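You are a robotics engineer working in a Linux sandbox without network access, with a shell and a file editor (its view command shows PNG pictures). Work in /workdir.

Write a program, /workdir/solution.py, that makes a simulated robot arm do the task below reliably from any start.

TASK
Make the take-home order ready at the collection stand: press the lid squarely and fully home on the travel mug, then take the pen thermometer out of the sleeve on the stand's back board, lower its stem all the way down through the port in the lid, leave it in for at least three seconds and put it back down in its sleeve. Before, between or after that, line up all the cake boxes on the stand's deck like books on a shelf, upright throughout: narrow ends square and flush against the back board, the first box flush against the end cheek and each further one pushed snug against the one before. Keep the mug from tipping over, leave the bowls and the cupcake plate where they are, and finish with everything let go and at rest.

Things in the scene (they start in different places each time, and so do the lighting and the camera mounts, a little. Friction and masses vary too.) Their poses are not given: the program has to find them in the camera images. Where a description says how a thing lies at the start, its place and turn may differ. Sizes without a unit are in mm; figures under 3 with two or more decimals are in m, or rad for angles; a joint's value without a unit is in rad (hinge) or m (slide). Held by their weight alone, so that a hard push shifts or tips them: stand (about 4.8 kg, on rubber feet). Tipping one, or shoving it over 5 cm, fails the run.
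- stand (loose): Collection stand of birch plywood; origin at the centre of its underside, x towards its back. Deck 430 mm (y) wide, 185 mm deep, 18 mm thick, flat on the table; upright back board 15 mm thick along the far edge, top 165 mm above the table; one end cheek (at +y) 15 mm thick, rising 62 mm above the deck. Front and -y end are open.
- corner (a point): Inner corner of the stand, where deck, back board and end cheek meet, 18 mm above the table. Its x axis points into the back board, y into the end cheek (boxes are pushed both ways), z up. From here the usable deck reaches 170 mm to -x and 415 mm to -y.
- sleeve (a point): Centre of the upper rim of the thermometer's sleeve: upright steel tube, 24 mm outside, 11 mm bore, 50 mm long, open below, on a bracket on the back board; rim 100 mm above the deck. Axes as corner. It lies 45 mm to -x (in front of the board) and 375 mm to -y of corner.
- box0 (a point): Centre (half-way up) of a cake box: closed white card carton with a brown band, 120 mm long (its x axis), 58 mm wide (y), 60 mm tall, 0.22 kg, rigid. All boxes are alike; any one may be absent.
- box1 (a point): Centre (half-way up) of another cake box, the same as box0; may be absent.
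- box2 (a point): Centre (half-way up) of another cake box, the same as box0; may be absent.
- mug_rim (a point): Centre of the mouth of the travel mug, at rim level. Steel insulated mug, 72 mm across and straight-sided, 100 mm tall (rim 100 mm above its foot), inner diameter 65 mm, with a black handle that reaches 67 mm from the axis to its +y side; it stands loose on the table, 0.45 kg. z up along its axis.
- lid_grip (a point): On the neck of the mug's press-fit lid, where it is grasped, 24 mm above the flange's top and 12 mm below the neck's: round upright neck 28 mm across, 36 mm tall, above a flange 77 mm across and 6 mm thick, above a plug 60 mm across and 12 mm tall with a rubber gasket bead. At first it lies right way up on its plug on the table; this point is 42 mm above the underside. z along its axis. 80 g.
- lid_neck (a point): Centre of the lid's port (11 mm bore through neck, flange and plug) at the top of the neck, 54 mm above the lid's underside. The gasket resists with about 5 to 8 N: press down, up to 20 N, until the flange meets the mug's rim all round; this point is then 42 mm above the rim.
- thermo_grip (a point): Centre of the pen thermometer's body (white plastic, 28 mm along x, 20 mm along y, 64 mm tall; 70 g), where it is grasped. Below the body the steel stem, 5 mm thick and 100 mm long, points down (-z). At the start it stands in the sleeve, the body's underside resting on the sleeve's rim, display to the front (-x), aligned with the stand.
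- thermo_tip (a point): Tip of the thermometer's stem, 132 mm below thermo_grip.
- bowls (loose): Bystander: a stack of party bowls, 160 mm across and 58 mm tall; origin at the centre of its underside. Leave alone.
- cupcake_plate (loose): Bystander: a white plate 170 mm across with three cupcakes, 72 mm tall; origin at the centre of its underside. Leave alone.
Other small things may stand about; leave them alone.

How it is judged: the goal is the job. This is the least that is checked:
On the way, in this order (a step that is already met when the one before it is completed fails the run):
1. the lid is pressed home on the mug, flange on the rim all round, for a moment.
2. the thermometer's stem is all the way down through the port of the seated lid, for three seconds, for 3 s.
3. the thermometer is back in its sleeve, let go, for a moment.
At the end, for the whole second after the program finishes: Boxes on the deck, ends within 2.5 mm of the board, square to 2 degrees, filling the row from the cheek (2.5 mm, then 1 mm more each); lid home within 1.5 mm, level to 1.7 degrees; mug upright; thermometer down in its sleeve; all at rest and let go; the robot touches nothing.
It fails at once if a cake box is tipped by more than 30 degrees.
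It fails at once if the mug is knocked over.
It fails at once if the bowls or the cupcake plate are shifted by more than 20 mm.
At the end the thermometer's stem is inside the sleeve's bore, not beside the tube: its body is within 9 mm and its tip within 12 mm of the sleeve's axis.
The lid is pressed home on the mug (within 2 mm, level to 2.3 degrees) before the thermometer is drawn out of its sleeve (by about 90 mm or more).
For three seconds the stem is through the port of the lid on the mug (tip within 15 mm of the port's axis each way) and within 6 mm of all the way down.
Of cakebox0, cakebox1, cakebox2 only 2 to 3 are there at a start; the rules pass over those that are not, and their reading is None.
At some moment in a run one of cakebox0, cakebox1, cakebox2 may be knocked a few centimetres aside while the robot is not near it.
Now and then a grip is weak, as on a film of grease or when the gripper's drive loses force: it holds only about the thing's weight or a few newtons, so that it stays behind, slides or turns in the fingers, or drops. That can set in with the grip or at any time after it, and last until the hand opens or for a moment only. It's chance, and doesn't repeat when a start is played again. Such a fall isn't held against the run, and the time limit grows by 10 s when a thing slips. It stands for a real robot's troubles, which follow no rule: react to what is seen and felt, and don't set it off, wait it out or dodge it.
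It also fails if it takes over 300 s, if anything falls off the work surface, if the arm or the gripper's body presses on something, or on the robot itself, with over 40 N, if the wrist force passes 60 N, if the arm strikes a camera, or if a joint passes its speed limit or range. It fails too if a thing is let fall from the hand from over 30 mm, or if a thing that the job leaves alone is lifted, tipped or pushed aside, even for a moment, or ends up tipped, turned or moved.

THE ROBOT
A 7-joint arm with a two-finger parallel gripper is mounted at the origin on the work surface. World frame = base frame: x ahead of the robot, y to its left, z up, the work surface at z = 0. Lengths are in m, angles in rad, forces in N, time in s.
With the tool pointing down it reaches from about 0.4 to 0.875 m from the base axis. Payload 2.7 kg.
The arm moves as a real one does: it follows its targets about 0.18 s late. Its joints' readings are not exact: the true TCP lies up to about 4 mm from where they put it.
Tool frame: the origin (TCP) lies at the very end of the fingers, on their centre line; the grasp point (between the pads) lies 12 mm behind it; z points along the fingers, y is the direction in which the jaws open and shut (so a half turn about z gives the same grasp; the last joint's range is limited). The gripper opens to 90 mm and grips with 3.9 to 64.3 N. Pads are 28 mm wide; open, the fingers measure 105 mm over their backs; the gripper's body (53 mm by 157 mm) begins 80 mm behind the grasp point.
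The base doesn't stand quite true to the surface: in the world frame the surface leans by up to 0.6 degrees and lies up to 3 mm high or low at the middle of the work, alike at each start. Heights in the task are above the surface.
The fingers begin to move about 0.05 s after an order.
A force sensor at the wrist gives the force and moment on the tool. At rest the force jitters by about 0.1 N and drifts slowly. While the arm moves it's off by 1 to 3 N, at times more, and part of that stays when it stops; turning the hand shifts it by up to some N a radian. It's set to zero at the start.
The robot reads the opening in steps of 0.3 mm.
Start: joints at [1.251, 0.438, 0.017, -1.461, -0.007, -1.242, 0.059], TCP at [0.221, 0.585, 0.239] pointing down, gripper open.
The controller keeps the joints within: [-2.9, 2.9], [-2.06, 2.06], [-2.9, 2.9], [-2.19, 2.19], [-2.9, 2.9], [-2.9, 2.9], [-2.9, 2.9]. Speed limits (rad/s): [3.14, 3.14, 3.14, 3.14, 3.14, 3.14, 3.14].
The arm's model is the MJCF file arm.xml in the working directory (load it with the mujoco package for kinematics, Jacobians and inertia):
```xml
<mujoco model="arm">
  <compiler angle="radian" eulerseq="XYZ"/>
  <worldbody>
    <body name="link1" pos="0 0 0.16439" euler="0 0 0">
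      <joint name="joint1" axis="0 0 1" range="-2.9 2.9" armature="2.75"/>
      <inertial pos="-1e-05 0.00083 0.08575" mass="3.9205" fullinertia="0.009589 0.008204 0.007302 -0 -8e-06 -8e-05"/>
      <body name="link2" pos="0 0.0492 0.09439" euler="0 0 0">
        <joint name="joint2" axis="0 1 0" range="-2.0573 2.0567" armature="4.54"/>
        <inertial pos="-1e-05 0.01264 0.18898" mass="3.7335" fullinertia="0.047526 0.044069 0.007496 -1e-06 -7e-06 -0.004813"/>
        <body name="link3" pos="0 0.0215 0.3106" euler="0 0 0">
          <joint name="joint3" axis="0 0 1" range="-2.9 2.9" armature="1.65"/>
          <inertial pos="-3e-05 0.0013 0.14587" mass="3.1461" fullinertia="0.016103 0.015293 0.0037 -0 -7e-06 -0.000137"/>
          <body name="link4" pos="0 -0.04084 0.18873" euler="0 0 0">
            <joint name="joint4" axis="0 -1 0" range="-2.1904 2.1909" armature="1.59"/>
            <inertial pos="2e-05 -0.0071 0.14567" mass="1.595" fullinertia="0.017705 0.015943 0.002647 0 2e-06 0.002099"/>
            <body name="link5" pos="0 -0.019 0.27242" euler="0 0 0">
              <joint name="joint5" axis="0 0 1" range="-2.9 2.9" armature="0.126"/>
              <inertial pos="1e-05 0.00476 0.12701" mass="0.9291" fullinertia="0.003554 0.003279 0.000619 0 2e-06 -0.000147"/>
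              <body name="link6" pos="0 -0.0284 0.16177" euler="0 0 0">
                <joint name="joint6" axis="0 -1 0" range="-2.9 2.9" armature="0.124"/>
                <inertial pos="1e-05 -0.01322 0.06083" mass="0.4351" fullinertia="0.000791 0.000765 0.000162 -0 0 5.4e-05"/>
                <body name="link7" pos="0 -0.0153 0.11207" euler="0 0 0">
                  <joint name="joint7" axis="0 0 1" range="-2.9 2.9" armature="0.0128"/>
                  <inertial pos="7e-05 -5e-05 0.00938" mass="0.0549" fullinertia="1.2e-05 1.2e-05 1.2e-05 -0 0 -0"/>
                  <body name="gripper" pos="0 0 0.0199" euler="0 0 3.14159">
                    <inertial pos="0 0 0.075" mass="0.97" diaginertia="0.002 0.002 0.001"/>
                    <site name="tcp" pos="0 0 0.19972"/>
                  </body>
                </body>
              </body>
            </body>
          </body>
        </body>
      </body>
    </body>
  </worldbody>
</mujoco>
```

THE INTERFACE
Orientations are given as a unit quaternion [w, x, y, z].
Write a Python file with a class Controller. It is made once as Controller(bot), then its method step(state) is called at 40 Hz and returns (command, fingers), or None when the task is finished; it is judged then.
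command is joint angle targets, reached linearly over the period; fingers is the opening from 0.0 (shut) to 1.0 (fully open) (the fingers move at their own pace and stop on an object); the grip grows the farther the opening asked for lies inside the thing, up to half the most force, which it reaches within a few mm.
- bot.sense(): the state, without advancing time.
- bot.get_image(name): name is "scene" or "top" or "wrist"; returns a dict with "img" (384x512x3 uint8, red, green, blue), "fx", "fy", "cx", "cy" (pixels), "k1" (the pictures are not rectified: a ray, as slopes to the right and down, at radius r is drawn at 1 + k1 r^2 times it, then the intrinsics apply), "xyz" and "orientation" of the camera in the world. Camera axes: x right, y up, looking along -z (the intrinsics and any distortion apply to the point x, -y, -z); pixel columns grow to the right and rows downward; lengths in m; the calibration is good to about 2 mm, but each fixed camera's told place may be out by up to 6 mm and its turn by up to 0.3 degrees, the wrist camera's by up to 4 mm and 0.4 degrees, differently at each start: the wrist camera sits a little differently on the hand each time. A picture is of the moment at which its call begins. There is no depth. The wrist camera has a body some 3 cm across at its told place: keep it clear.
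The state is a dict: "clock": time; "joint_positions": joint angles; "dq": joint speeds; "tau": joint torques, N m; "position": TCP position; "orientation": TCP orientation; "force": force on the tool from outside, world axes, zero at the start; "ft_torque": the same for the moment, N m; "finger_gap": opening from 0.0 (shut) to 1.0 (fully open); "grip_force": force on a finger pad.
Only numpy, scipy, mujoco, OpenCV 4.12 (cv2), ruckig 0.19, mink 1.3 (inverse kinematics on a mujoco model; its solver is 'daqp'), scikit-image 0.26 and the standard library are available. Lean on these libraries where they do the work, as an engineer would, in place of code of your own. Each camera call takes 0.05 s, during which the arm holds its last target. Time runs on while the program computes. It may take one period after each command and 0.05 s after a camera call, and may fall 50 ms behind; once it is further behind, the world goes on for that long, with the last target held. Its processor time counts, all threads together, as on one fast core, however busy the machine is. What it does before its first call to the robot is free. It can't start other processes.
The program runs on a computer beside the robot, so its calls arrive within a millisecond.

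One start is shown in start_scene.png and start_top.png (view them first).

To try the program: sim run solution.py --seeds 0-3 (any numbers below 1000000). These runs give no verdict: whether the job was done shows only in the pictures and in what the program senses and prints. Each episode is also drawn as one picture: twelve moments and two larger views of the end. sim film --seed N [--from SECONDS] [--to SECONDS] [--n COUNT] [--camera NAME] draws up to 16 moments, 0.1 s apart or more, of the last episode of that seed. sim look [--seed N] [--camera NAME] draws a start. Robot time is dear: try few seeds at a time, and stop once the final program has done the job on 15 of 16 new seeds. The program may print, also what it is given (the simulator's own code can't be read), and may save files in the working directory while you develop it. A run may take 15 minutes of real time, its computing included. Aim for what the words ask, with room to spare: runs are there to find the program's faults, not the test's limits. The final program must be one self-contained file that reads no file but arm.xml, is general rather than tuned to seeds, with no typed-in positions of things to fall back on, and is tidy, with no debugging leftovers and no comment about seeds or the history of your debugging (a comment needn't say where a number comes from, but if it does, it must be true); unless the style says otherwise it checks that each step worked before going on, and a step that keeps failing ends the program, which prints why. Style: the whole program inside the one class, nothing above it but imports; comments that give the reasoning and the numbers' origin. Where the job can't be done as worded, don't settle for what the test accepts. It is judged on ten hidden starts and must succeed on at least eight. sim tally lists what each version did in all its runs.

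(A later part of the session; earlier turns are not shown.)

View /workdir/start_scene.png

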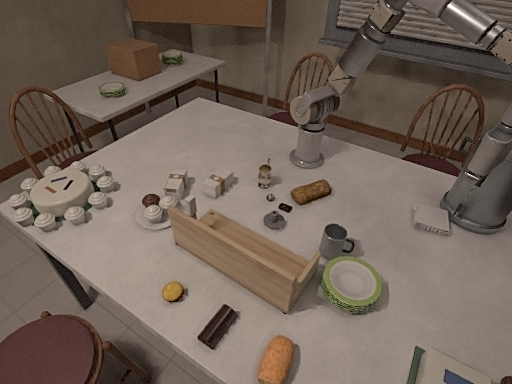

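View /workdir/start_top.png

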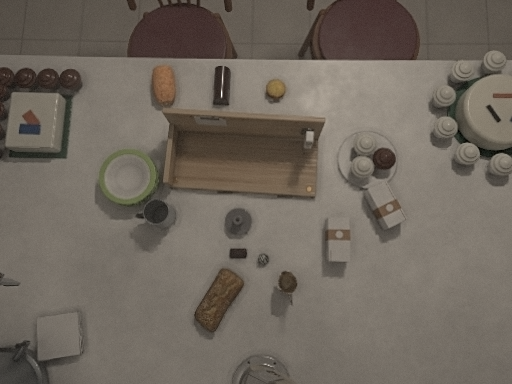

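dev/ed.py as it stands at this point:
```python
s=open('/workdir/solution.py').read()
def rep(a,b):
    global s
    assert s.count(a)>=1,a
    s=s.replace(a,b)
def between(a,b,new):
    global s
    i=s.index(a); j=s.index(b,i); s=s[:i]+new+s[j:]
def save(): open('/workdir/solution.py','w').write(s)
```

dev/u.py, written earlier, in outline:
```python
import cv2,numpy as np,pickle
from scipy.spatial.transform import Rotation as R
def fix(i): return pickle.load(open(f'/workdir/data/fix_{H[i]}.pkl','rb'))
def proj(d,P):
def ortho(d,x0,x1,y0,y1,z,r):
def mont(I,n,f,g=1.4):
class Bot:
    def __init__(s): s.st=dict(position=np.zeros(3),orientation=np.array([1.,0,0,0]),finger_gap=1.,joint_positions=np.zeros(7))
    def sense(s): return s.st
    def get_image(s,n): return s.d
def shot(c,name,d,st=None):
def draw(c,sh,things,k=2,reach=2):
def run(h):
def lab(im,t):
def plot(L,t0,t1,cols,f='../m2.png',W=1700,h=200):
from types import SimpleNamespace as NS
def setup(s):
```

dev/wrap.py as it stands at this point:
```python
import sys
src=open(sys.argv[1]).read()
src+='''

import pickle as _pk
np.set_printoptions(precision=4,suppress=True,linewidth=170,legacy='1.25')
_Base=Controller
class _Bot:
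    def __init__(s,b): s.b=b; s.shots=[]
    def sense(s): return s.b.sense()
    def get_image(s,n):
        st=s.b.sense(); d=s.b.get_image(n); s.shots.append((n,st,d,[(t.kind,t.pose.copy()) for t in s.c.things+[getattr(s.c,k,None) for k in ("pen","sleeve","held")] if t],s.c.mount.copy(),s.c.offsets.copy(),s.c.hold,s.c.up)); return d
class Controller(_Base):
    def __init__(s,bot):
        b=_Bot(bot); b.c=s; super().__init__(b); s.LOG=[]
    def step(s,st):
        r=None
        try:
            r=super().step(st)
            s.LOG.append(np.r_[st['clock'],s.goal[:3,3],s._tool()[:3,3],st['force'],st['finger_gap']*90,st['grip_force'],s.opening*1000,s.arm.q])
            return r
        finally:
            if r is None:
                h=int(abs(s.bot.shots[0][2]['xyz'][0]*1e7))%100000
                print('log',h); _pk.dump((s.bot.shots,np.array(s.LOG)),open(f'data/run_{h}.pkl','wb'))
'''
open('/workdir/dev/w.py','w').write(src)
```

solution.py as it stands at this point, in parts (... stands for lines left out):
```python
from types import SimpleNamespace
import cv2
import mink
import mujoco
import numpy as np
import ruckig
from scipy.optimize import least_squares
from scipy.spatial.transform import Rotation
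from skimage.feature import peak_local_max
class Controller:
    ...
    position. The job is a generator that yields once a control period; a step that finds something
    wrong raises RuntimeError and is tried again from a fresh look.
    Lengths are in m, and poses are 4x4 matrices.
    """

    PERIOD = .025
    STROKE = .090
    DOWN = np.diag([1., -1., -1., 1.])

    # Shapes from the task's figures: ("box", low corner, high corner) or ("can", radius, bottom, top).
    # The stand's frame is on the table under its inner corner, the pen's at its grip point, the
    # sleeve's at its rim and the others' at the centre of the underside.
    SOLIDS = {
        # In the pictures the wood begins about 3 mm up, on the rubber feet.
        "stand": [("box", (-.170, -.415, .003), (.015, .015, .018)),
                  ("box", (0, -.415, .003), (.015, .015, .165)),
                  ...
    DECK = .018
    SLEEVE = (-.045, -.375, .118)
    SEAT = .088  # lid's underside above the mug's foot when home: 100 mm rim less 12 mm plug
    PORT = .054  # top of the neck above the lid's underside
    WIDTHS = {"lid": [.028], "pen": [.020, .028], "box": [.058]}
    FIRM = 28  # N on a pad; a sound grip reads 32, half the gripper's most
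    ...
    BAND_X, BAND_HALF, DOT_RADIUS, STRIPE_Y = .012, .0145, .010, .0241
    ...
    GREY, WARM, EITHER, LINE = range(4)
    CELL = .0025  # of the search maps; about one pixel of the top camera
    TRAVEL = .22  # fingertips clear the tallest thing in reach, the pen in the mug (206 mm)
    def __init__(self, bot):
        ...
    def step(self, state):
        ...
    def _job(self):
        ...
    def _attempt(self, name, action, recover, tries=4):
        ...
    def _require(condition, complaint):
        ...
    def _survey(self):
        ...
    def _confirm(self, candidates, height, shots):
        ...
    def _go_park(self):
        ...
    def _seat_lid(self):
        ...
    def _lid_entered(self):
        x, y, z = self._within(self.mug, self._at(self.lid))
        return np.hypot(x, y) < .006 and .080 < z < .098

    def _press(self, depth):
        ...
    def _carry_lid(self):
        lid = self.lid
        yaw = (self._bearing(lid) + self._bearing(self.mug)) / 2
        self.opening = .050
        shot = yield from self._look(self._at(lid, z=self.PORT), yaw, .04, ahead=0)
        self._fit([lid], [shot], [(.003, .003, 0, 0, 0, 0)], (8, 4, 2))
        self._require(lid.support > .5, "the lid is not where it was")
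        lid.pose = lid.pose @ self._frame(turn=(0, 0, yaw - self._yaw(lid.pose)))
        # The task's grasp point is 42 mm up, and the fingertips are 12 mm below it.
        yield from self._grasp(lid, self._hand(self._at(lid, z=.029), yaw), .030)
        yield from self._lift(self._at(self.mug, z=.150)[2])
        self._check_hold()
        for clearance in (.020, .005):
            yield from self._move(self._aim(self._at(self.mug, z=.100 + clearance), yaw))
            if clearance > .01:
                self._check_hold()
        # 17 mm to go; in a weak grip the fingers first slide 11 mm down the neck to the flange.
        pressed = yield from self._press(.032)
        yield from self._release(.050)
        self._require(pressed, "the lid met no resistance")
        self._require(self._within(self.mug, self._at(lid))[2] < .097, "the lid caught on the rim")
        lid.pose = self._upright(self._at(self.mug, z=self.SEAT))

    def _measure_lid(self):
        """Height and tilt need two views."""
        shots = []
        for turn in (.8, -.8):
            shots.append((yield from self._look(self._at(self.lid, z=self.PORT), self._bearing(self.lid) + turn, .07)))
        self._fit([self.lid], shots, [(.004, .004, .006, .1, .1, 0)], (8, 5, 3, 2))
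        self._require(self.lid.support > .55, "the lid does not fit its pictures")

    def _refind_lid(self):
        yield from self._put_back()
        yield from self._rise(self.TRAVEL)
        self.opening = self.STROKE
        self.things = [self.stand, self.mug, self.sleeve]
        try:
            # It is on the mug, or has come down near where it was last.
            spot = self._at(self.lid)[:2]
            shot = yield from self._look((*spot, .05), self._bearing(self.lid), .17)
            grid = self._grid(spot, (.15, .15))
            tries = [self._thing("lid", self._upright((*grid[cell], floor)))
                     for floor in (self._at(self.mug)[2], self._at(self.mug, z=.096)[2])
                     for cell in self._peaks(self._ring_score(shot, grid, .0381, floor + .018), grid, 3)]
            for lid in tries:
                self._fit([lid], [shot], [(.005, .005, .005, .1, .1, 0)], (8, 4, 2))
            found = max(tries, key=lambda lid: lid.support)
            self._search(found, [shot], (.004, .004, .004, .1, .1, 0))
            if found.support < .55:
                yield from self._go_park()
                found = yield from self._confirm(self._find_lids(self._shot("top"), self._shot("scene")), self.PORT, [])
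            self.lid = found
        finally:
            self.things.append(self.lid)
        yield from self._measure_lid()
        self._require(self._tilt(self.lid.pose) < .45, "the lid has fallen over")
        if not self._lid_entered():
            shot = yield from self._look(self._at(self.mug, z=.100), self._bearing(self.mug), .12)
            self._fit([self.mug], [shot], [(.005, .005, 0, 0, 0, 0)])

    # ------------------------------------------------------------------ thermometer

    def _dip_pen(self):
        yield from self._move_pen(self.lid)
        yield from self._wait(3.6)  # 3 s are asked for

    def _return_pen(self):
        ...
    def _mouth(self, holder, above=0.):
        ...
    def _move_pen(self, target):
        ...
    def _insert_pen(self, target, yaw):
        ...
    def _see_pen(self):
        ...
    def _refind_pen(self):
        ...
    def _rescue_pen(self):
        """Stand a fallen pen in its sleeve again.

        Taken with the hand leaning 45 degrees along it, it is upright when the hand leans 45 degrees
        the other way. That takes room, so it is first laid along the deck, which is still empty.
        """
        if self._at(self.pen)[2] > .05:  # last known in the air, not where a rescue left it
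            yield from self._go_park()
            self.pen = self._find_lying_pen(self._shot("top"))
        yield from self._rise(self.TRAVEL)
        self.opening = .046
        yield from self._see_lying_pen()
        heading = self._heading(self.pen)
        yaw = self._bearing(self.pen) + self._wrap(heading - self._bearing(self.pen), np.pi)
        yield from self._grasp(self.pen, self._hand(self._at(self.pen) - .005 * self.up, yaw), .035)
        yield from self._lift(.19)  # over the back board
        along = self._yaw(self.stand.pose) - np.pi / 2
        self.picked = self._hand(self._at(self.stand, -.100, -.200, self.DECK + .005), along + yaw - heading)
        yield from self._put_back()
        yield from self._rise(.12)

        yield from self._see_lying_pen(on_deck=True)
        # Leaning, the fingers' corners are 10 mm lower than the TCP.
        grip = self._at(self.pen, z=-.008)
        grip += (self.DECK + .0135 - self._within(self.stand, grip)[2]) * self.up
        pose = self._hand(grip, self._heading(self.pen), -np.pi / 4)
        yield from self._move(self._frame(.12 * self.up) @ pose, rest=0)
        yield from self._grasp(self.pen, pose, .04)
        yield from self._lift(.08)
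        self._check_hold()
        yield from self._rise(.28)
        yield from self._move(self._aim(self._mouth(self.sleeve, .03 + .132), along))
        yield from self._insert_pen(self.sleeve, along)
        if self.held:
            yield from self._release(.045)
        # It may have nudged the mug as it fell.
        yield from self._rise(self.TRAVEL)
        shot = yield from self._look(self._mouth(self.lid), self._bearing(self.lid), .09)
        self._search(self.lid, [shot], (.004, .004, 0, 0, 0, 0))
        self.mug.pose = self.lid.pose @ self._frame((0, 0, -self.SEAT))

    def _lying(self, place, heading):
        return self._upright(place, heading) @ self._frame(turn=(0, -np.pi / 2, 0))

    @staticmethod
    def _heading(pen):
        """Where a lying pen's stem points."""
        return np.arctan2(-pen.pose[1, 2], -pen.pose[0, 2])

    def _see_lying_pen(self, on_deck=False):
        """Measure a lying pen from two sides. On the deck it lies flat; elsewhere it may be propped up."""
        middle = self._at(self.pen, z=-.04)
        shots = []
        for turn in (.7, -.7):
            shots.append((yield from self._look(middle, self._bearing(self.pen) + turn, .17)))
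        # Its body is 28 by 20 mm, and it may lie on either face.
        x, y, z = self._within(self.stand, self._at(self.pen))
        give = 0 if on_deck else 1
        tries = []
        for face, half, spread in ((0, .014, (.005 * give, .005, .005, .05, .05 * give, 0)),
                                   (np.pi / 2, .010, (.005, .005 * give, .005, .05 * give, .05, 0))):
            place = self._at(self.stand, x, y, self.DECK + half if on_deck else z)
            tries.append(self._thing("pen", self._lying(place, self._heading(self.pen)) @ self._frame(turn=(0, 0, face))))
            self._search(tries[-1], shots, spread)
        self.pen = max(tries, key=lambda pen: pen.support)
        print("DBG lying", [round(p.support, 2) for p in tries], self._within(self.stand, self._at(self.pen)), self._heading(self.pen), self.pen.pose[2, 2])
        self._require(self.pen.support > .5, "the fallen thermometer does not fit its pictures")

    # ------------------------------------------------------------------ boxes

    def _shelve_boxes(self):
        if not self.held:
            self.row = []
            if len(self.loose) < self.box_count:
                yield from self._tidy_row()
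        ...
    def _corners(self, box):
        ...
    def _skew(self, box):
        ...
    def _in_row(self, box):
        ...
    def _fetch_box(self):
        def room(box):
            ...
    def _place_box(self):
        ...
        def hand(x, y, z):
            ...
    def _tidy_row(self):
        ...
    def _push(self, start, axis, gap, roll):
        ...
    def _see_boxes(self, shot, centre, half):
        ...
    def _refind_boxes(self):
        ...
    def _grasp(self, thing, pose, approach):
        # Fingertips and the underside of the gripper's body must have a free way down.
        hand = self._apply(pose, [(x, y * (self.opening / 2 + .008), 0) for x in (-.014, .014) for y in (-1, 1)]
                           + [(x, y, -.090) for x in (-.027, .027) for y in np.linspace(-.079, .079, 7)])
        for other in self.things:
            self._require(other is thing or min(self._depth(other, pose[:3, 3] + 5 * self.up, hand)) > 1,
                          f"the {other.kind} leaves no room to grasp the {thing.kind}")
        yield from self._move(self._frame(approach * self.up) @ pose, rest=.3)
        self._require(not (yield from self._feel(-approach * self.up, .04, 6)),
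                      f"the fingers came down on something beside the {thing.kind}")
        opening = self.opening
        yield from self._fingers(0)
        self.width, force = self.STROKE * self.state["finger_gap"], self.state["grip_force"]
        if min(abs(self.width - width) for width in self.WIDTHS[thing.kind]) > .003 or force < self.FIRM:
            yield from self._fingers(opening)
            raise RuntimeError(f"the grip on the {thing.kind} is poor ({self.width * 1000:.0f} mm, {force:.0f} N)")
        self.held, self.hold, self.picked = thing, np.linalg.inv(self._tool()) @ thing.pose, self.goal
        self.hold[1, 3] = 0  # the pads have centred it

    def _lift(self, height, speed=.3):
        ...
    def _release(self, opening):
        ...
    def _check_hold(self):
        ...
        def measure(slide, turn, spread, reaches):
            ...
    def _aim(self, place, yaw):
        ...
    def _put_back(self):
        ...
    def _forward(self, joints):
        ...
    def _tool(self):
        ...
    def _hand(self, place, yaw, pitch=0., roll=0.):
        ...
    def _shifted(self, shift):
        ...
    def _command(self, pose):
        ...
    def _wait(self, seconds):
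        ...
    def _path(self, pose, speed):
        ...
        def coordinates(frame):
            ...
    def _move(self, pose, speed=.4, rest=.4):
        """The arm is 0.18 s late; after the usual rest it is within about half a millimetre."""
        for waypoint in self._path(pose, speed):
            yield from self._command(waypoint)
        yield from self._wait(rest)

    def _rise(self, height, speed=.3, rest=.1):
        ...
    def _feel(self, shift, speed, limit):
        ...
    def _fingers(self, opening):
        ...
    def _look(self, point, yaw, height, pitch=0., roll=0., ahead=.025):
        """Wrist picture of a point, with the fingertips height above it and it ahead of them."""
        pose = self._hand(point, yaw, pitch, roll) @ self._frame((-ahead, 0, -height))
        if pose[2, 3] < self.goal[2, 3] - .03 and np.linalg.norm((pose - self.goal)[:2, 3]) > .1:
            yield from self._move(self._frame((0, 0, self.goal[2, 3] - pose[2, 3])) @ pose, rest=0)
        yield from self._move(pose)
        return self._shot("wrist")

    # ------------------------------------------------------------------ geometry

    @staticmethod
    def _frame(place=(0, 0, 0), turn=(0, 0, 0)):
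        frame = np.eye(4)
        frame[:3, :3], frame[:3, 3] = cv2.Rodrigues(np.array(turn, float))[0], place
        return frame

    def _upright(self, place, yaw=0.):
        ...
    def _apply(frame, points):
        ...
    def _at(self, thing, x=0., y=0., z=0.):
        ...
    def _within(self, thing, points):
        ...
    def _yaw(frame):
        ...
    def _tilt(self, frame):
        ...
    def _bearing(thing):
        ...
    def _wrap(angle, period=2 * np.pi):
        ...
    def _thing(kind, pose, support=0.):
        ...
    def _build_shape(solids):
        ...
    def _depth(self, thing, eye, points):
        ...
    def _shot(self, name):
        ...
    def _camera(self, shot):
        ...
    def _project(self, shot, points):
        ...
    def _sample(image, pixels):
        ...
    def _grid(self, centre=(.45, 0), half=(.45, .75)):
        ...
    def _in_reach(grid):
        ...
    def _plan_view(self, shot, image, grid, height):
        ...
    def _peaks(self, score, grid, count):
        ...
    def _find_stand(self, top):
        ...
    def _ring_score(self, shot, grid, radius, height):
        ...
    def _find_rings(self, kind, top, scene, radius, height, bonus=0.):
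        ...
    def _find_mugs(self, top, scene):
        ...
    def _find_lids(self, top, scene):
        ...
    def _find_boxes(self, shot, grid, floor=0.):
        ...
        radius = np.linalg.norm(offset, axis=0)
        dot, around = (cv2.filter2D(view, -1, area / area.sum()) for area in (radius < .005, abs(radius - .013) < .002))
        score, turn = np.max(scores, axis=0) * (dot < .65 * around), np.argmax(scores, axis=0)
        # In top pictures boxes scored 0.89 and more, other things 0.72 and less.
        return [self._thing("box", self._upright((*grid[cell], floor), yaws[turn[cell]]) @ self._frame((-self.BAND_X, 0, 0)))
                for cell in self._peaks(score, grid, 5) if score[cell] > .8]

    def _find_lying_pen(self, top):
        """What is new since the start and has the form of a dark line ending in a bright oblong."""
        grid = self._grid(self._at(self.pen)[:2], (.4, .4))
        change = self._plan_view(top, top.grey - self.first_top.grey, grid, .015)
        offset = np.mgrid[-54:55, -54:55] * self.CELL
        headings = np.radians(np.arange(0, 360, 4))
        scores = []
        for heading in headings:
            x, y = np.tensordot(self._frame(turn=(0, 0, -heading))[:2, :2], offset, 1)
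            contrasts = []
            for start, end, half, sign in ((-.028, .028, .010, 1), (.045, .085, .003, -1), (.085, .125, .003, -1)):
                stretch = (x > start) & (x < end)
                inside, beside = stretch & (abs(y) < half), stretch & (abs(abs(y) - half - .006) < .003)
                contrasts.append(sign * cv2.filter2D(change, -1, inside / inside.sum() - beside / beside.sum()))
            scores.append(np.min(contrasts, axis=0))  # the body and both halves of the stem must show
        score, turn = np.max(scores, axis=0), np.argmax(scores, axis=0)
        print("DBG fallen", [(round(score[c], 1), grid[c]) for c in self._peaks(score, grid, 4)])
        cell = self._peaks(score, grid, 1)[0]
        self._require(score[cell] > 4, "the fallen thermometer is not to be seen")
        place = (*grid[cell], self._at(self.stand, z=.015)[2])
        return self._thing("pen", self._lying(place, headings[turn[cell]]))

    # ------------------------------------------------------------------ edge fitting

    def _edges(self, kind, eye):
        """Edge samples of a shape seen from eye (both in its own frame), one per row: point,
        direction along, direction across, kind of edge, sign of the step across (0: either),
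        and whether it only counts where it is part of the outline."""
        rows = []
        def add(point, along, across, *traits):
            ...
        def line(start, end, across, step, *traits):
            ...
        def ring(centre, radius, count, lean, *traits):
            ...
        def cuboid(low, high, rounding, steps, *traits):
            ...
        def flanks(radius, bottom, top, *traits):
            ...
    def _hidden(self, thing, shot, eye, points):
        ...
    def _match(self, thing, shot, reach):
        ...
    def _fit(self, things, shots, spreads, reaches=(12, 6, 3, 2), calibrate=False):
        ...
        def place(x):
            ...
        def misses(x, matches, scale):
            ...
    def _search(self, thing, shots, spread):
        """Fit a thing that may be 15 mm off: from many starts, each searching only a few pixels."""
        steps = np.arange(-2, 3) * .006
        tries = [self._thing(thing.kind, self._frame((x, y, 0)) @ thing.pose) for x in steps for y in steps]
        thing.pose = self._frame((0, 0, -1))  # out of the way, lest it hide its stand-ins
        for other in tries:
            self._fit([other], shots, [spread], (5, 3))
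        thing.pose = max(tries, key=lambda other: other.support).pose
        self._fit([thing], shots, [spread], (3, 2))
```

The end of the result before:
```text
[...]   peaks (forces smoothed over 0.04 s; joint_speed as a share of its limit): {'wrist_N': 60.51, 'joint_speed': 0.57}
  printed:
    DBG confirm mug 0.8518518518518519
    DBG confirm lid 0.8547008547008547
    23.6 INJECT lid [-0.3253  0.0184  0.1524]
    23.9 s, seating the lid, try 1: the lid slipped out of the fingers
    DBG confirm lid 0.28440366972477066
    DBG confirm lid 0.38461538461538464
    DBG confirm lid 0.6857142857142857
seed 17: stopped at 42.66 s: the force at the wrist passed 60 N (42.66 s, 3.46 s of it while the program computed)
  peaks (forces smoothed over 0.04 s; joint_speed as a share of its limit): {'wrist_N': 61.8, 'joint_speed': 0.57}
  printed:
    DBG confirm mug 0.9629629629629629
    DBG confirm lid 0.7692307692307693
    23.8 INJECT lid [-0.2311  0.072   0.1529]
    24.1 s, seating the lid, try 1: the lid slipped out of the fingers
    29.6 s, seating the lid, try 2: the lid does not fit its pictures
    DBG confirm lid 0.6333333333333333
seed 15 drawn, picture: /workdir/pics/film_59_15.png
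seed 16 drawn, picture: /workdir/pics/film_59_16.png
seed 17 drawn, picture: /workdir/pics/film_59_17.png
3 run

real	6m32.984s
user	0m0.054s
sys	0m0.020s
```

```bash
cd /workdir; sim film --seed 16 --from 23.4 --to 41.3 --n 12 --camera top; sim film --seed 17 --from 23.6 --to 42.6 --n 12 --camera wrist; ls -t pics | head -3; python - <<'E'
import cv2,numpy as np
I=[cv2.imread(f'/workdir/pics/film_{a}.png') for a in ('56_10','59_16','59_17')]
cv2.imwrite('/workdir/m.png',np.vstack([i[675:] for i in I]))
E
```

View /workdir/m.png

```text
picture: /workdir/pics/part_0_16.png
picture: /workdir/pics/part_1_17.png
part_1_17.png
part_0_16.png
film_59_17.png
```

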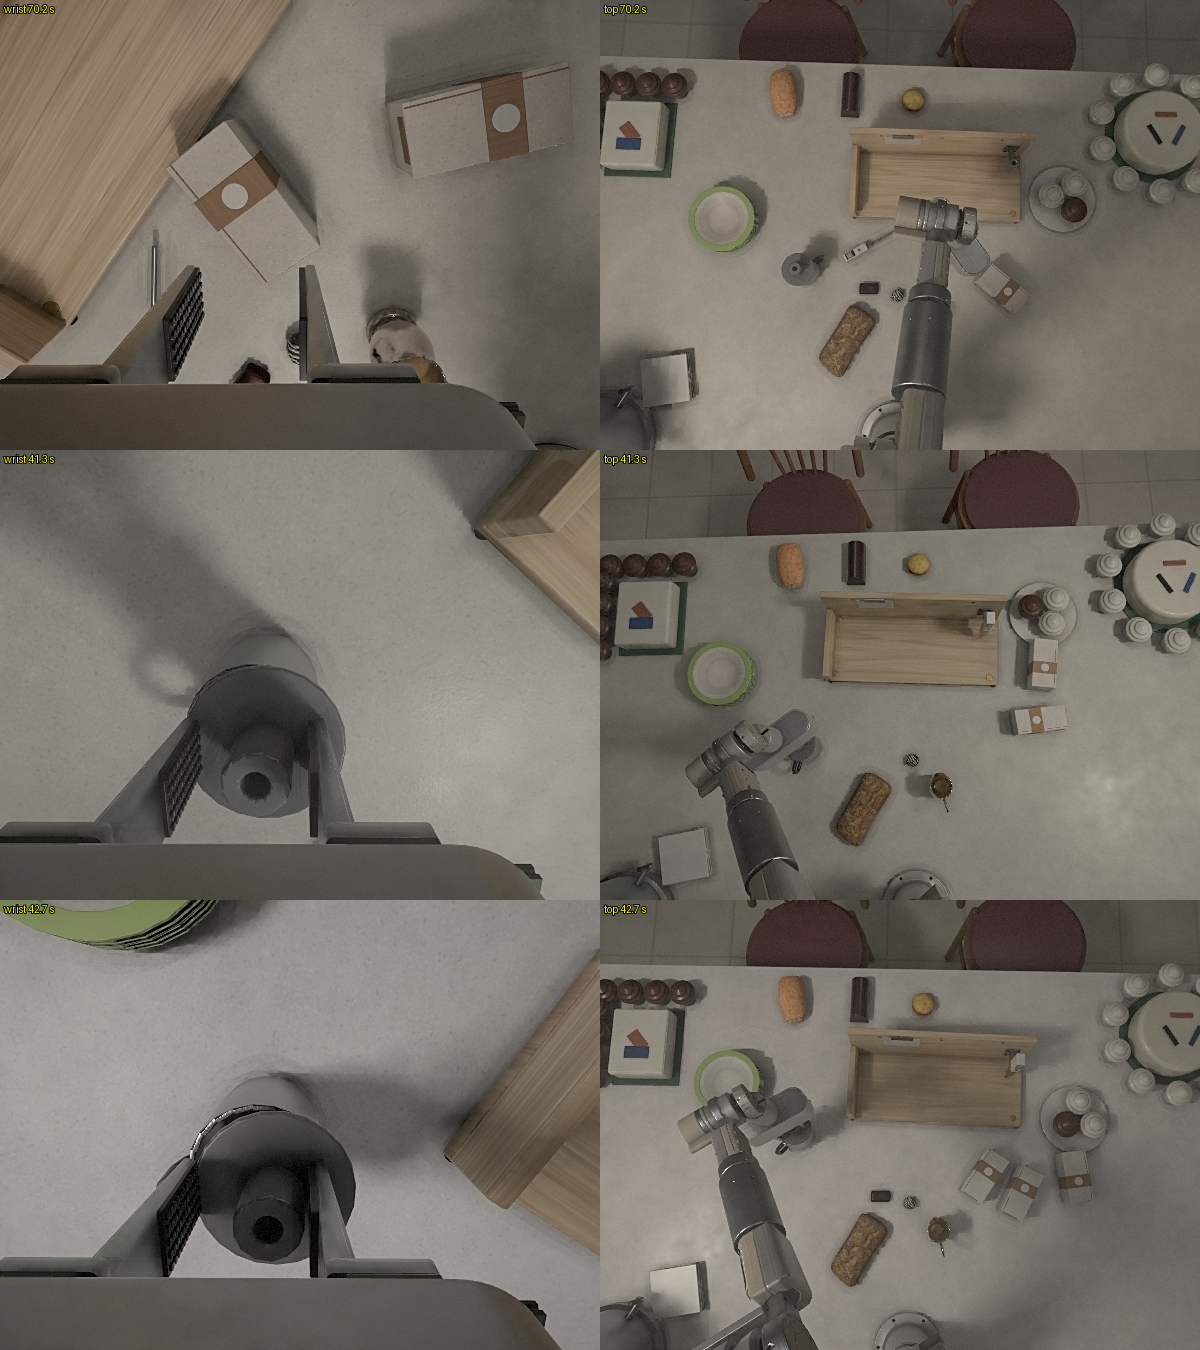

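View /workdir/pics/part_1_17.png

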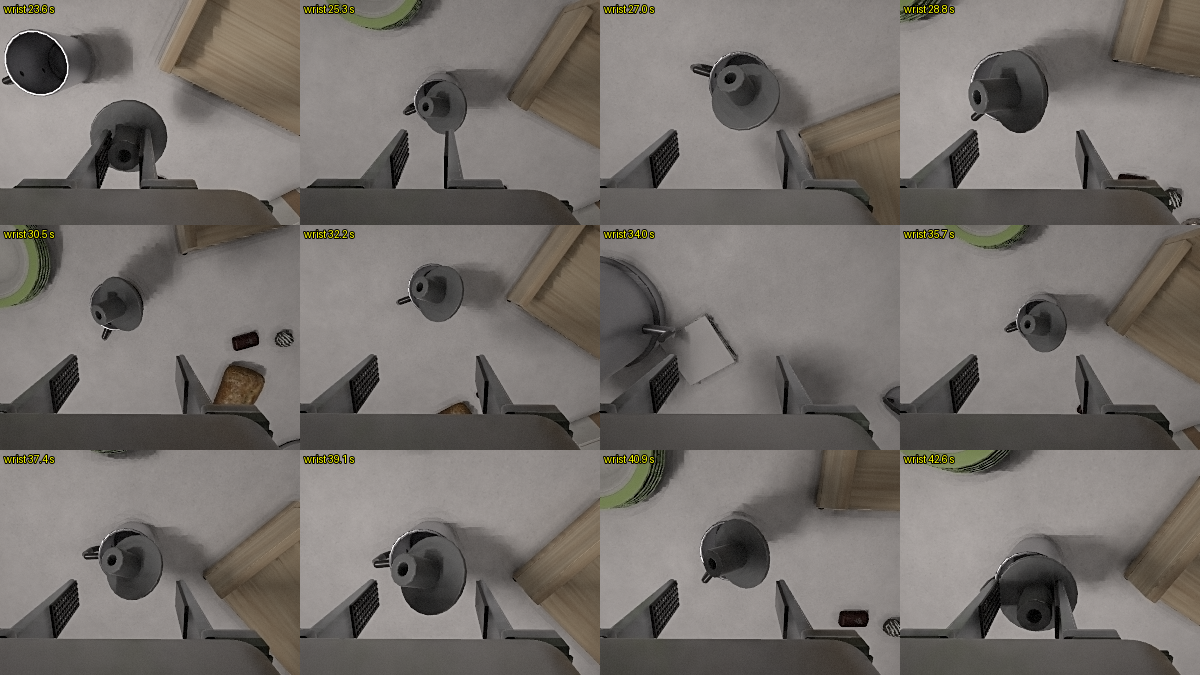

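```bash
cd /workdir/dev; python - <<'E'
from ed import *
between("    def _measure_lid","    # ------------------------------------------------------------------ thermometer",'''    def _measure_lid(self):
        shots = yield from self._look_twice(self._mouth(self.lid), .07)
        self._fit([self.lid], shots, [(.004, .004, .006, .1, .1, 0)], (8, 5, 3, 2))
        self._require(self.lid.support > .55, "the lid does not fit its pictures")

    def _refind_lid(self):
        yield from self._put_back()
        yield from self._rise(self.TRAVEL)
        self.opening = self.STROKE
        self.lid.pose = self.NOWHERE
        shots = yield from self._look_twice(self._at(self.mug, z=.120), .10)
        mug = self._thing("mug", self.mug.pose)
        self._fit([mug], shots, [(.004, .004, 0, 0, 0, 0)])
        print("DBG mug empty", mug.support)
        if mug.support > .65:  # its whole rim shows, so the lid is elsewhere
            self.mug.pose = mug.pose
            yield from self._go_park()
            lids = [lid for lid in self._find_lids(self._shot("top"), self._shot("scene"))
                    if np.linalg.norm(self._at(lid) - self._at(mug)) > .06]
            self.lid.pose = (yield from self._confirm(lids, self.PORT, [])).pose
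        else:
            # Askew in the mouth, it rides up and out on one side and its neck leans to the other.
            tries = [self._thing("lid", self.mug.pose @ self._frame(turn=(0, 0, way))
                                 @ self._frame((-.025 * tilt, 0, .094 + .02 * tilt), (0, tilt, 0)))
                     for tilt in (0, .15, .3, .45) for way in np.radians(np.arange(0, 360, 30 if tilt else 360))]
            for lid in tries:
                self._fit([lid], shots, [(.004, .004, .004, .1, .1, 0)], (10, 6, 3, 2))
            self.lid.pose = max(tries, key=lambda lid: lid.support).pose
            print("DBG askew", sorted(round(t.support, 2) for t in tries)[::-3], np.degrees(self._tilt(self.lid.pose)), self._within(self.mug, self._at(self.lid)))
        yield from self._measure_lid()
        self._require(self._tilt(self.lid.pose) < .7, "the lid has fallen over")

''')
rep('''        return np.hypot(x, y) < .006 and .080 < z < .098''','''        return np.hypot(x, y) < .004 and .080 < z < .097 and self._tilt(self.lid.pose) < .1''')
rep("self._hand(self._at(lid, z=.029), yaw), .030)","lid.pose @ self._frame((0, 0, .029)) @ self.DOWN, .030)")
rep('''        lid.pose = lid.pose @ self._frame(turn=(0, 0, yaw - self._yaw(lid.pose)))
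''','''        lid.pose = lid.pose @ self._frame(turn=(0, 0, yaw - self._yaw(lid.pose)))
        if self._tilt(lid.pose) < .05:  # within the error of measuring: it stands flat
            lid.pose = self._upright(self._at(lid), yaw)
''')
rep("yield from self._lift(self._at(self.mug, z=.150)[2])","yield from self._lift(max(self._at(self.mug, z=.150)[2], self.goal[2, 3] + .035))")
rep('''        yield from self._move(self._frame(approach * self.up) @ pose, rest=.3)
        self._require(not (yield from self._feel(-approach * self.up, .04, 6)),''','''        yield from self._move(pose @ self._frame((0, 0, -approach)), rest=.3)
        self._require(not (yield from self._feel(approach * pose[:3, 2], .04, 6)),''')
rep("        thing.pose = self._frame((0, 0, -1))  # out of the way, lest it hide its stand-ins","        thing.pose = self.NOWHERE")
rep('''    DOWN = np.diag([1., -1., -1., 1.])
''','''    DOWN = np.diag([1., -1., -1., 1.])
    NOWHERE = np.eye(4) - np.eye(4, k=3)  # 1 m behind the arm: for a thing that must hide nothing for now
''')
rep('''        mug = self._thing("mug", self.mug.pose)
        self._fit([mug], shots, [(.004, .004, 0, 0, 0, 0)])
        print("DBG mug empty", mug.support)
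        if mug.support > .65:  # its whole rim shows, so the lid is elsewhere
            self.mug.pose = mug.pose
''','''        before = self.mug.pose
        self._fit([self.mug], shots, [(.004, .004, 0, 0, 0, 0)])
        print("DBG mug empty", self.mug.support)
        if self.mug.support > .65:  # its whole rim shows, so the lid is elsewhere
''')
rep("self._at(lid) - self._at(mug)) > .06]","self._at(lid) - self._at(self.mug)) > .06]")
rep("        else:\n            # Askew","        else:\n            self.mug.pose = before\n            # Askew")
rep('''    # ------------------------------------------------------------------ geometry
''','''    def _look_twice(self, point, height):
        """Two pictures from different sides, which height and tilt need."""
        shots = []
        for turn in (.8, -.8):
            shots.append((yield from self._look(point, np.arctan2(point[1], point[0]) + turn, height)))
        return shots

    # ------------------------------------------------------------------ geometry
''')
between("        middle = self._at(self.pen, z=-.04)","        # Its body is 28 by 20","        shots = yield from self._look_twice(self._at(self.pen, z=-.04), .17)\n")
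rep('''        for waypoint in self._path(pose, speed):
            yield from self._command(waypoint)
        yield from self._wait(rest)
''','''        for waypoint in [*self._path(pose, speed)] + [pose] * round(rest / self.PERIOD):
            yield from self._command(waypoint)
            # No press of ours and no error of the sensor comes near 30 N: stop, and give way 5 mm.
            force = self.state["force"]
            if np.linalg.norm(force) > 30:
                self.goal = self._frame(.005 * force / np.linalg.norm(force)) @ self._tool()
                yield from self._wait(.4)
                raise RuntimeError("the hand ran into something")
''')
between("        if self._at(self.pen)[2] > .05:","        heading = self._heading(self.pen)",'''        guesses = [self.pen]
        if self._at(self.pen)[2] > .05:  # last known in the air, not where a rescue left it
            yield from self._go_park()
            guesses = self._find_lying_pens(self._shot("top"))
        yield from self._rise(self.TRAVEL)
        self.opening = .046
        yield from self._see_lying_pen(guesses)
''')
rep("yield from self._see_lying_pen(on_deck=True)","yield from self._see_lying_pen([self.pen], on_deck=True)")
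between("    def _see_lying_pen","    # ------------------------------------------------------------------ boxes",'''    def _see_lying_pen(self, guesses, on_deck=False):
        """Measure the first guess that proves to be the pen. On the deck it lies flat; elsewhere it may be propped up."""
        give = 0 if on_deck else 1
        for guess in guesses:
            shots = yield from self._look_twice(self._at(guess, z=-.04), .17)
            x, y, z = self._within(self.stand, self._at(guess))
            tries = []
            # Its body is 28 by 20 mm, and it may lie on either face.
            for face, half, spread in ((0, .014, (.005 * give, .005, .005, .05, .05 * give, 0)),
                                       (np.pi / 2, .010, (.005, .005 * give, .005, .05 * give, .05, 0))):
                place = self._at(self.stand, x, y, self.DECK + half if on_deck else z)
                tries.append(self._thing("pen", self._lying(place, self._heading(guess)) @ self._frame(turn=(0, 0, face))))
                self._search(tries[-1], shots, spread)
            pen = max(tries, key=lambda pen: pen.support)
            print("DBG lying", [round(p.support, 2) for p in tries], self._within(self.stand, self._at(pen)), self._heading(pen), pen.pose[2, 2])
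            if pen.support > .55:
                self.pen = pen
                return
        raise RuntimeError("the fallen thermometer is not to be seen")

''')
between("    def _find_lying_pen","    # ------------------------------------------------------------------ edge fitting",'''    def _find_lying_pens(self, top):
        """What is new since the start and has the form of a dark line ending in an oblong, likeliest first."""
        grid = self._grid(self._at(self.pen)[:2], (.4, .4))
        change = self._plan_view(top, top.grey - self.first_top.grey, grid, .015)
        offset = np.mgrid[-54:55, -54:55] * self.CELL
        headings = np.radians(np.arange(0, 360, 5))
        scores = []
        for heading in headings:
            x, y = np.tensordot(self._frame(turn=(0, 0, -heading))[:2, :2], offset, 1)
            stem, body = (x > .040) & (x < .130), (abs(x) < .032) & (abs(y) < .012)
            line = stem & (abs(y) < .003)
            # Darker than on either side, which the edge of a box that has moved is not.
            darker = [cv2.filter2D(change, -1, beside / beside.sum() - line / line.sum())
                      for beside in (stem & (abs(y - side) < .003) for side in (-.009, .009))]
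            # The body may lie white side or dark display up.
            scores.append(np.min(darker, axis=0).clip(0) * cv2.filter2D(abs(change).clip(0, 20), -1, body / body.sum()))
        score, turn = np.max(scores, axis=0), np.argmax(scores, axis=0)
        print("DBG fallen", [(round(score[c], 1), grid[c]) for c in self._peaks(score, grid, 4)])
        return [self._thing("pen", self._lying((*grid[cell], .012), headings[turn[cell]]))
                for cell in self._peaks(score, grid, 3)]

''')
save()
E
cd ..; cat > dev/t14.py <<'E'
from u import *
for h in (0,3,10,11,12):
  S,L=run(h); _,a=setup(S[0]); i=[i for i,s in enumerate(S) if s[0]=='top'][1]; c,b=setup(S[i]); c.first_top=a; c.pen=c._thing('pen',c._frame((.45,.1,.3))); print(h,[c._heading(p) for p in c._find_lying_pens(b)])
E
python dev/t14.py | sed 's/np.float..//g; s/array//g'
python dev/wrap.py solution.py; (cat dev/w.py dev/inj.py; echo "PLAN={'lid':.17}
def _no(s): yield from ()
Controller._dip_pen=Controller._return_pen=_no") > dev/w2.py; time sim run dev/w2.py --seeds 16-19 | grep -v -e "DBG survey" | sed 's/np.float..//g; s/array//g' | cut -c1-220
```

```text
DBG fallen [((374.1), ([0.505 , 0.0375])), ((208.6), ([ 0.535, -0.045])), ((18.8), ([0.3025, 0.4275])), ((13.9), ([0.5725, 0.1125]))]
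0 [(-1.1344685154836376), (2.0943879947553166), (1.4835409509436743)]
DBG fallen [((426.0), ([0.3375, 0.1575])), ((326.2), ([0.275, 0.18 ])), ((89.9), ([ 0.7125, -0.2425])), ((85.3), ([0.3175, 0.1   ]))]
3 [(2.9670567776487125), (-0.2618023490782783), (2.792523921351232)]
DBG fallen [((315.8), ([0.445 , 0.1025])), ((281.2), ([0.505 , 0.2175])), ((164.6), ([ 0.515 , -0.1375])), ((145.2), ([ 0.4175, -0.115 ]))]
10 [(-1.0472060209092355), (2.530721258947277), (2.617988837969397)]
DBG fallen [((310.2), ([0.2525, 0.2975])), ((288.3), ([0.235 , 0.2275])), ((108.5), ([0.355, 0.45 ])), ((88.3), ([ 0.7075, -0.245 ]))]
11 [(-1.6580709260994213), (1.3962608827544603), (2.007097169586494)]
DBG fallen [((423.9), ([0.4175, 0.1825])), ((193.2), ([0.335, 0.19 ])), ((90.2), ([ 0.7575, -0.18  ])), ((79.1), ([0.475 , 0.3225]))]
12 [(2.879789877903723), (-0.17453171746791313), (2.792518922632796)]
seed 16: ran (83.74 s, 7.59 s of it while the program computed)
  peaks (forces smoothed over 0.04 s; joint_speed as a share of its limit): {'wrist_N': 15.24, 'joint_speed': 0.74}
  printed:
    DBG confirm mug 0.8425925925925926
    DBG confirm lid 0.8461538461538461
    DBG hold lid [(0.85, ([-0.0143,  0.3388,  0.0102]), 0.2), (0.85, ([-0.0143,  0.3388,  0.0102]), 0.2)] 32
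    23.4 INJECT lid [-0.3299  0.0299  0.1526]
    23.7 s, seating the lid, try 1: the lid slipped out of the fingers
    DBG mug empty 0.20833333333333334
    DBG askew [0.88, 0.88, 0.88, 0.87, 0.6, 0.57, 0.55, 0.52, 0.52, 0.47, 0.43, 0.37, 0.3] 7.009033703921848 [ 0.0006 -0.0006  0.0924]
    DBG hold lid [(0.81, ([-0.0018,  0.4471,  0.1298]), 7.0), (0.81, ([-0.0018,  0.4471,  0.1298]), 7.0)] 32
    DBG hold lid [(0.81, ([0.0214, 0.0023, 0.0919]), 0.1), (0.81, ([0.0214, 0.0023, 0.0919]), 0.1)] 32
    42.6 s, seating the lid, try 2: the lid caught on the rim
    DBG mug empty 0.27314814814814814
    DBG askew [0.88, 0.88, 0.88, 0.58, 0.54, 0.53, 0.52, 0.5, 0.48, 0.46, 0.44, 0.44, 0.37] 7.457292495649466 [-0.0016 -0.0012  0.0921]
    DBG hold lid [(0.79, ([-0.0283,  0.3936, -0.2532]), 7.3), (0.86, ([-0.0276,  0.3266, -0.2681]), 7.4)] 32
    DBG hold lid [(0.77, ([ 0.0233, -0.0183,  0.0117]), 0.0), (0.83, ([-0.178 , -0.1084,  0.256 ]), 0.2)] 32
    61.9 s, seating the lid, try 3: the lid caught on the rim
    DBG mug empty 0.3425925925925926
    DBG askew [0.88, 0.46, 0.45, 0.44, 0.43, 0.4, 0.4, 0.39, 0.39, 0.38, 0.37, 0.36, 0.34] 21.35465632313572 [0.0018 0.0019 0.0976]
    DBG hold lid [(0.76, ([ 0.351 ,  0.2451, -0.1276]), 20.3), (0.89, ([ 1.0625,  0.215 , -0.1613]), 21.1)] 32
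    DBG hold lid [(0.8, ([ 0.195 ,  0.2489, -0.6882]), 0.1), (0.9, ([ 0.9206,  0.162 , -0.5555]), 1.1)] 32
    81.9 s, seating the lid, try 4: the lid caught on the rim
    Stopped: seating the lid failed 4 times, the last time because the lid caught on the rim.
    log 52710
seed 17: ran (55.55 s, 4.2 s of it while the program computed)
  peaks (forces smoothed over 0.04 s; joint_speed as a share of its limit): {'wrist_N': 15.66, 'joint_speed': 0.57}
  printed:
    DBG confirm mug 0.9629629629629629
    DBG confirm lid 0.8290598290598291
    DBG hold lid [(0.8, ([-0.3461, -0.1568,  0.5514]), 0.1), (0.8, ([-0.3461, -0.1568,  0.5514]), 0.1)] 32
    23.7 INJECT lid [-0.2314  0.0727  0.1529]
    24.1 s, seating the lid, try 1: the lid slipped out of the fingers
    DBG mug empty 0.5277777777777778
    DBG askew [0.74, 0.52, 0.47, 0.45, 0.44, 0.42, 0.4, 0.39, 0.37, 0.35, 0.33, 0.3, 0.21] 33.9182158306447 [ 0.0016 -0.0191  0.0998]
    DBG hold lid [(0.79, ([-0.3823, -0.1625,  0.7634]), 37.7), (0.86, ([-0.5335, -0.0441,  1.8714]), 37.8)] 32
    DBG hold lid [(0.88, ([-0.0716,  0.1976,  0.9141]), 0.1), (0.88, ([-0.0716,  0.1976,  0.9141]), 0.1)] 32
    DBG lid touched 0.00021974080560240722 proud -0.0006760405284091664 tilt 0.6674473191280088 0.9022222222222223
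    Done.
    log 24230
seed 18: ran (77.24 s, 3.04 s of it while the program computed)
  peaks (forces smoothed over 0.04 s; joint_speed as a share of its limit): {'wrist_N': 15.87, 'joint_speed': 0.56}
  printed:
    DBG confirm mug 0.9351851851851852
    DBG confirm lid 0.7966101694915254
    DBG hold lid [(0.86, ([-0.0591,  0.2033,  0.6869]), 0.2), (0.86, ([-0.0591,  0.2033,  0.6869]), 0.2)] 32
    23.4 INJECT lid [-0.2306 -0.0658  0.1553]
    23.7 s, seating the lid, try 1: the lid slipped out of the fingers
    DBG mug empty 0.9212962962962963
    DBG confirm lid 0.7606837606837606
    42.2 s, seating the lid, try 2: the grip on the lid gave way
    DBG mug empty 0.9166666666666666
    DBG confirm lid 0.7692307692307693
    DBG hold lid [(0.85, ([-0.2258,  0.2827,  0.372 ]), 0.2), (0.85, ([-0.2258,  0.2827,  0.372 ]), 0.2)] 32
    DBG hold lid [(0.91, ([ 0.1321,  0.1169, -0.2149]), 0.1), (0.91, ([ 0.1321,  0.1169, -0.2149]), 0.1)] 32
    DBG lid touched -0.0004047294924980141 proud -0.0011512851891948284 tilt 0.39556980420942855 0.8778280542986425
    Done.
    log 50116
seed 19: ran (53.5 s, 4.25 s of it while the program computed)
  peaks (forces smoothed over 0.04 s; joint_speed as a share of its limit): {'wrist_N': 16.76, 'joint_speed': 0.58}
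  printed:
    DBG confirm mug 0.9351851851851852
    DBG confirm lid 0.7777777777777778
    DBG hold lid [(0.76, ([-0.1242, -0.0535,  0.3718]), 0.2), (0.79, ([-0.5085, -0.0605,  0.687 ]), 0.5)] 32
    23.6 INJECT lid [-0.2883 -0.0655  0.1519]
    24.0 s, seating the lid, try 1: the lid slipped out of the fingers
    DBG mug empty 0.2175925925925926
    DBG askew [0.87, 0.86, 0.86, 0.85, 0.6, 0.56, 0.53, 0.52, 0.5, 0.41, 0.37, 0.34, 0.31] 7.151974507182055 [-0.0001 -0.0001  0.0927]
    DBG hold lid [(0.82, ([ 0.0826,  0.1423, -0.1486]), 7.2), (0.82, ([ 0.0826,  0.1423, -0.1486]), 7.2)] 32
    DBG hold lid [(0.78, ([-0.0387, -0.086 ,  0.1625]), 0.1), (0.82, ([-0.4205, -0.0568,  0.425 ]), 0.7)] 32
    DBG lid touched 0.0007655247133201912 proud 0.00022818686133130317 tilt 0.31765100406323465 0.8590909090909091
    Done.
    log 79469
seed 16 drawn, picture: /workdir/pics/film_63_16.png
seed 17 drawn, picture: /workdir/pics/film_63_17.png
seed 18 drawn, picture: /workdir/pics/film_63_18.png
seed 19 drawn, picture: /workdir/pics/film_63_19.png
4 run

real	3m10.585s
user	0m0.059s
sys	0m0.010s
```

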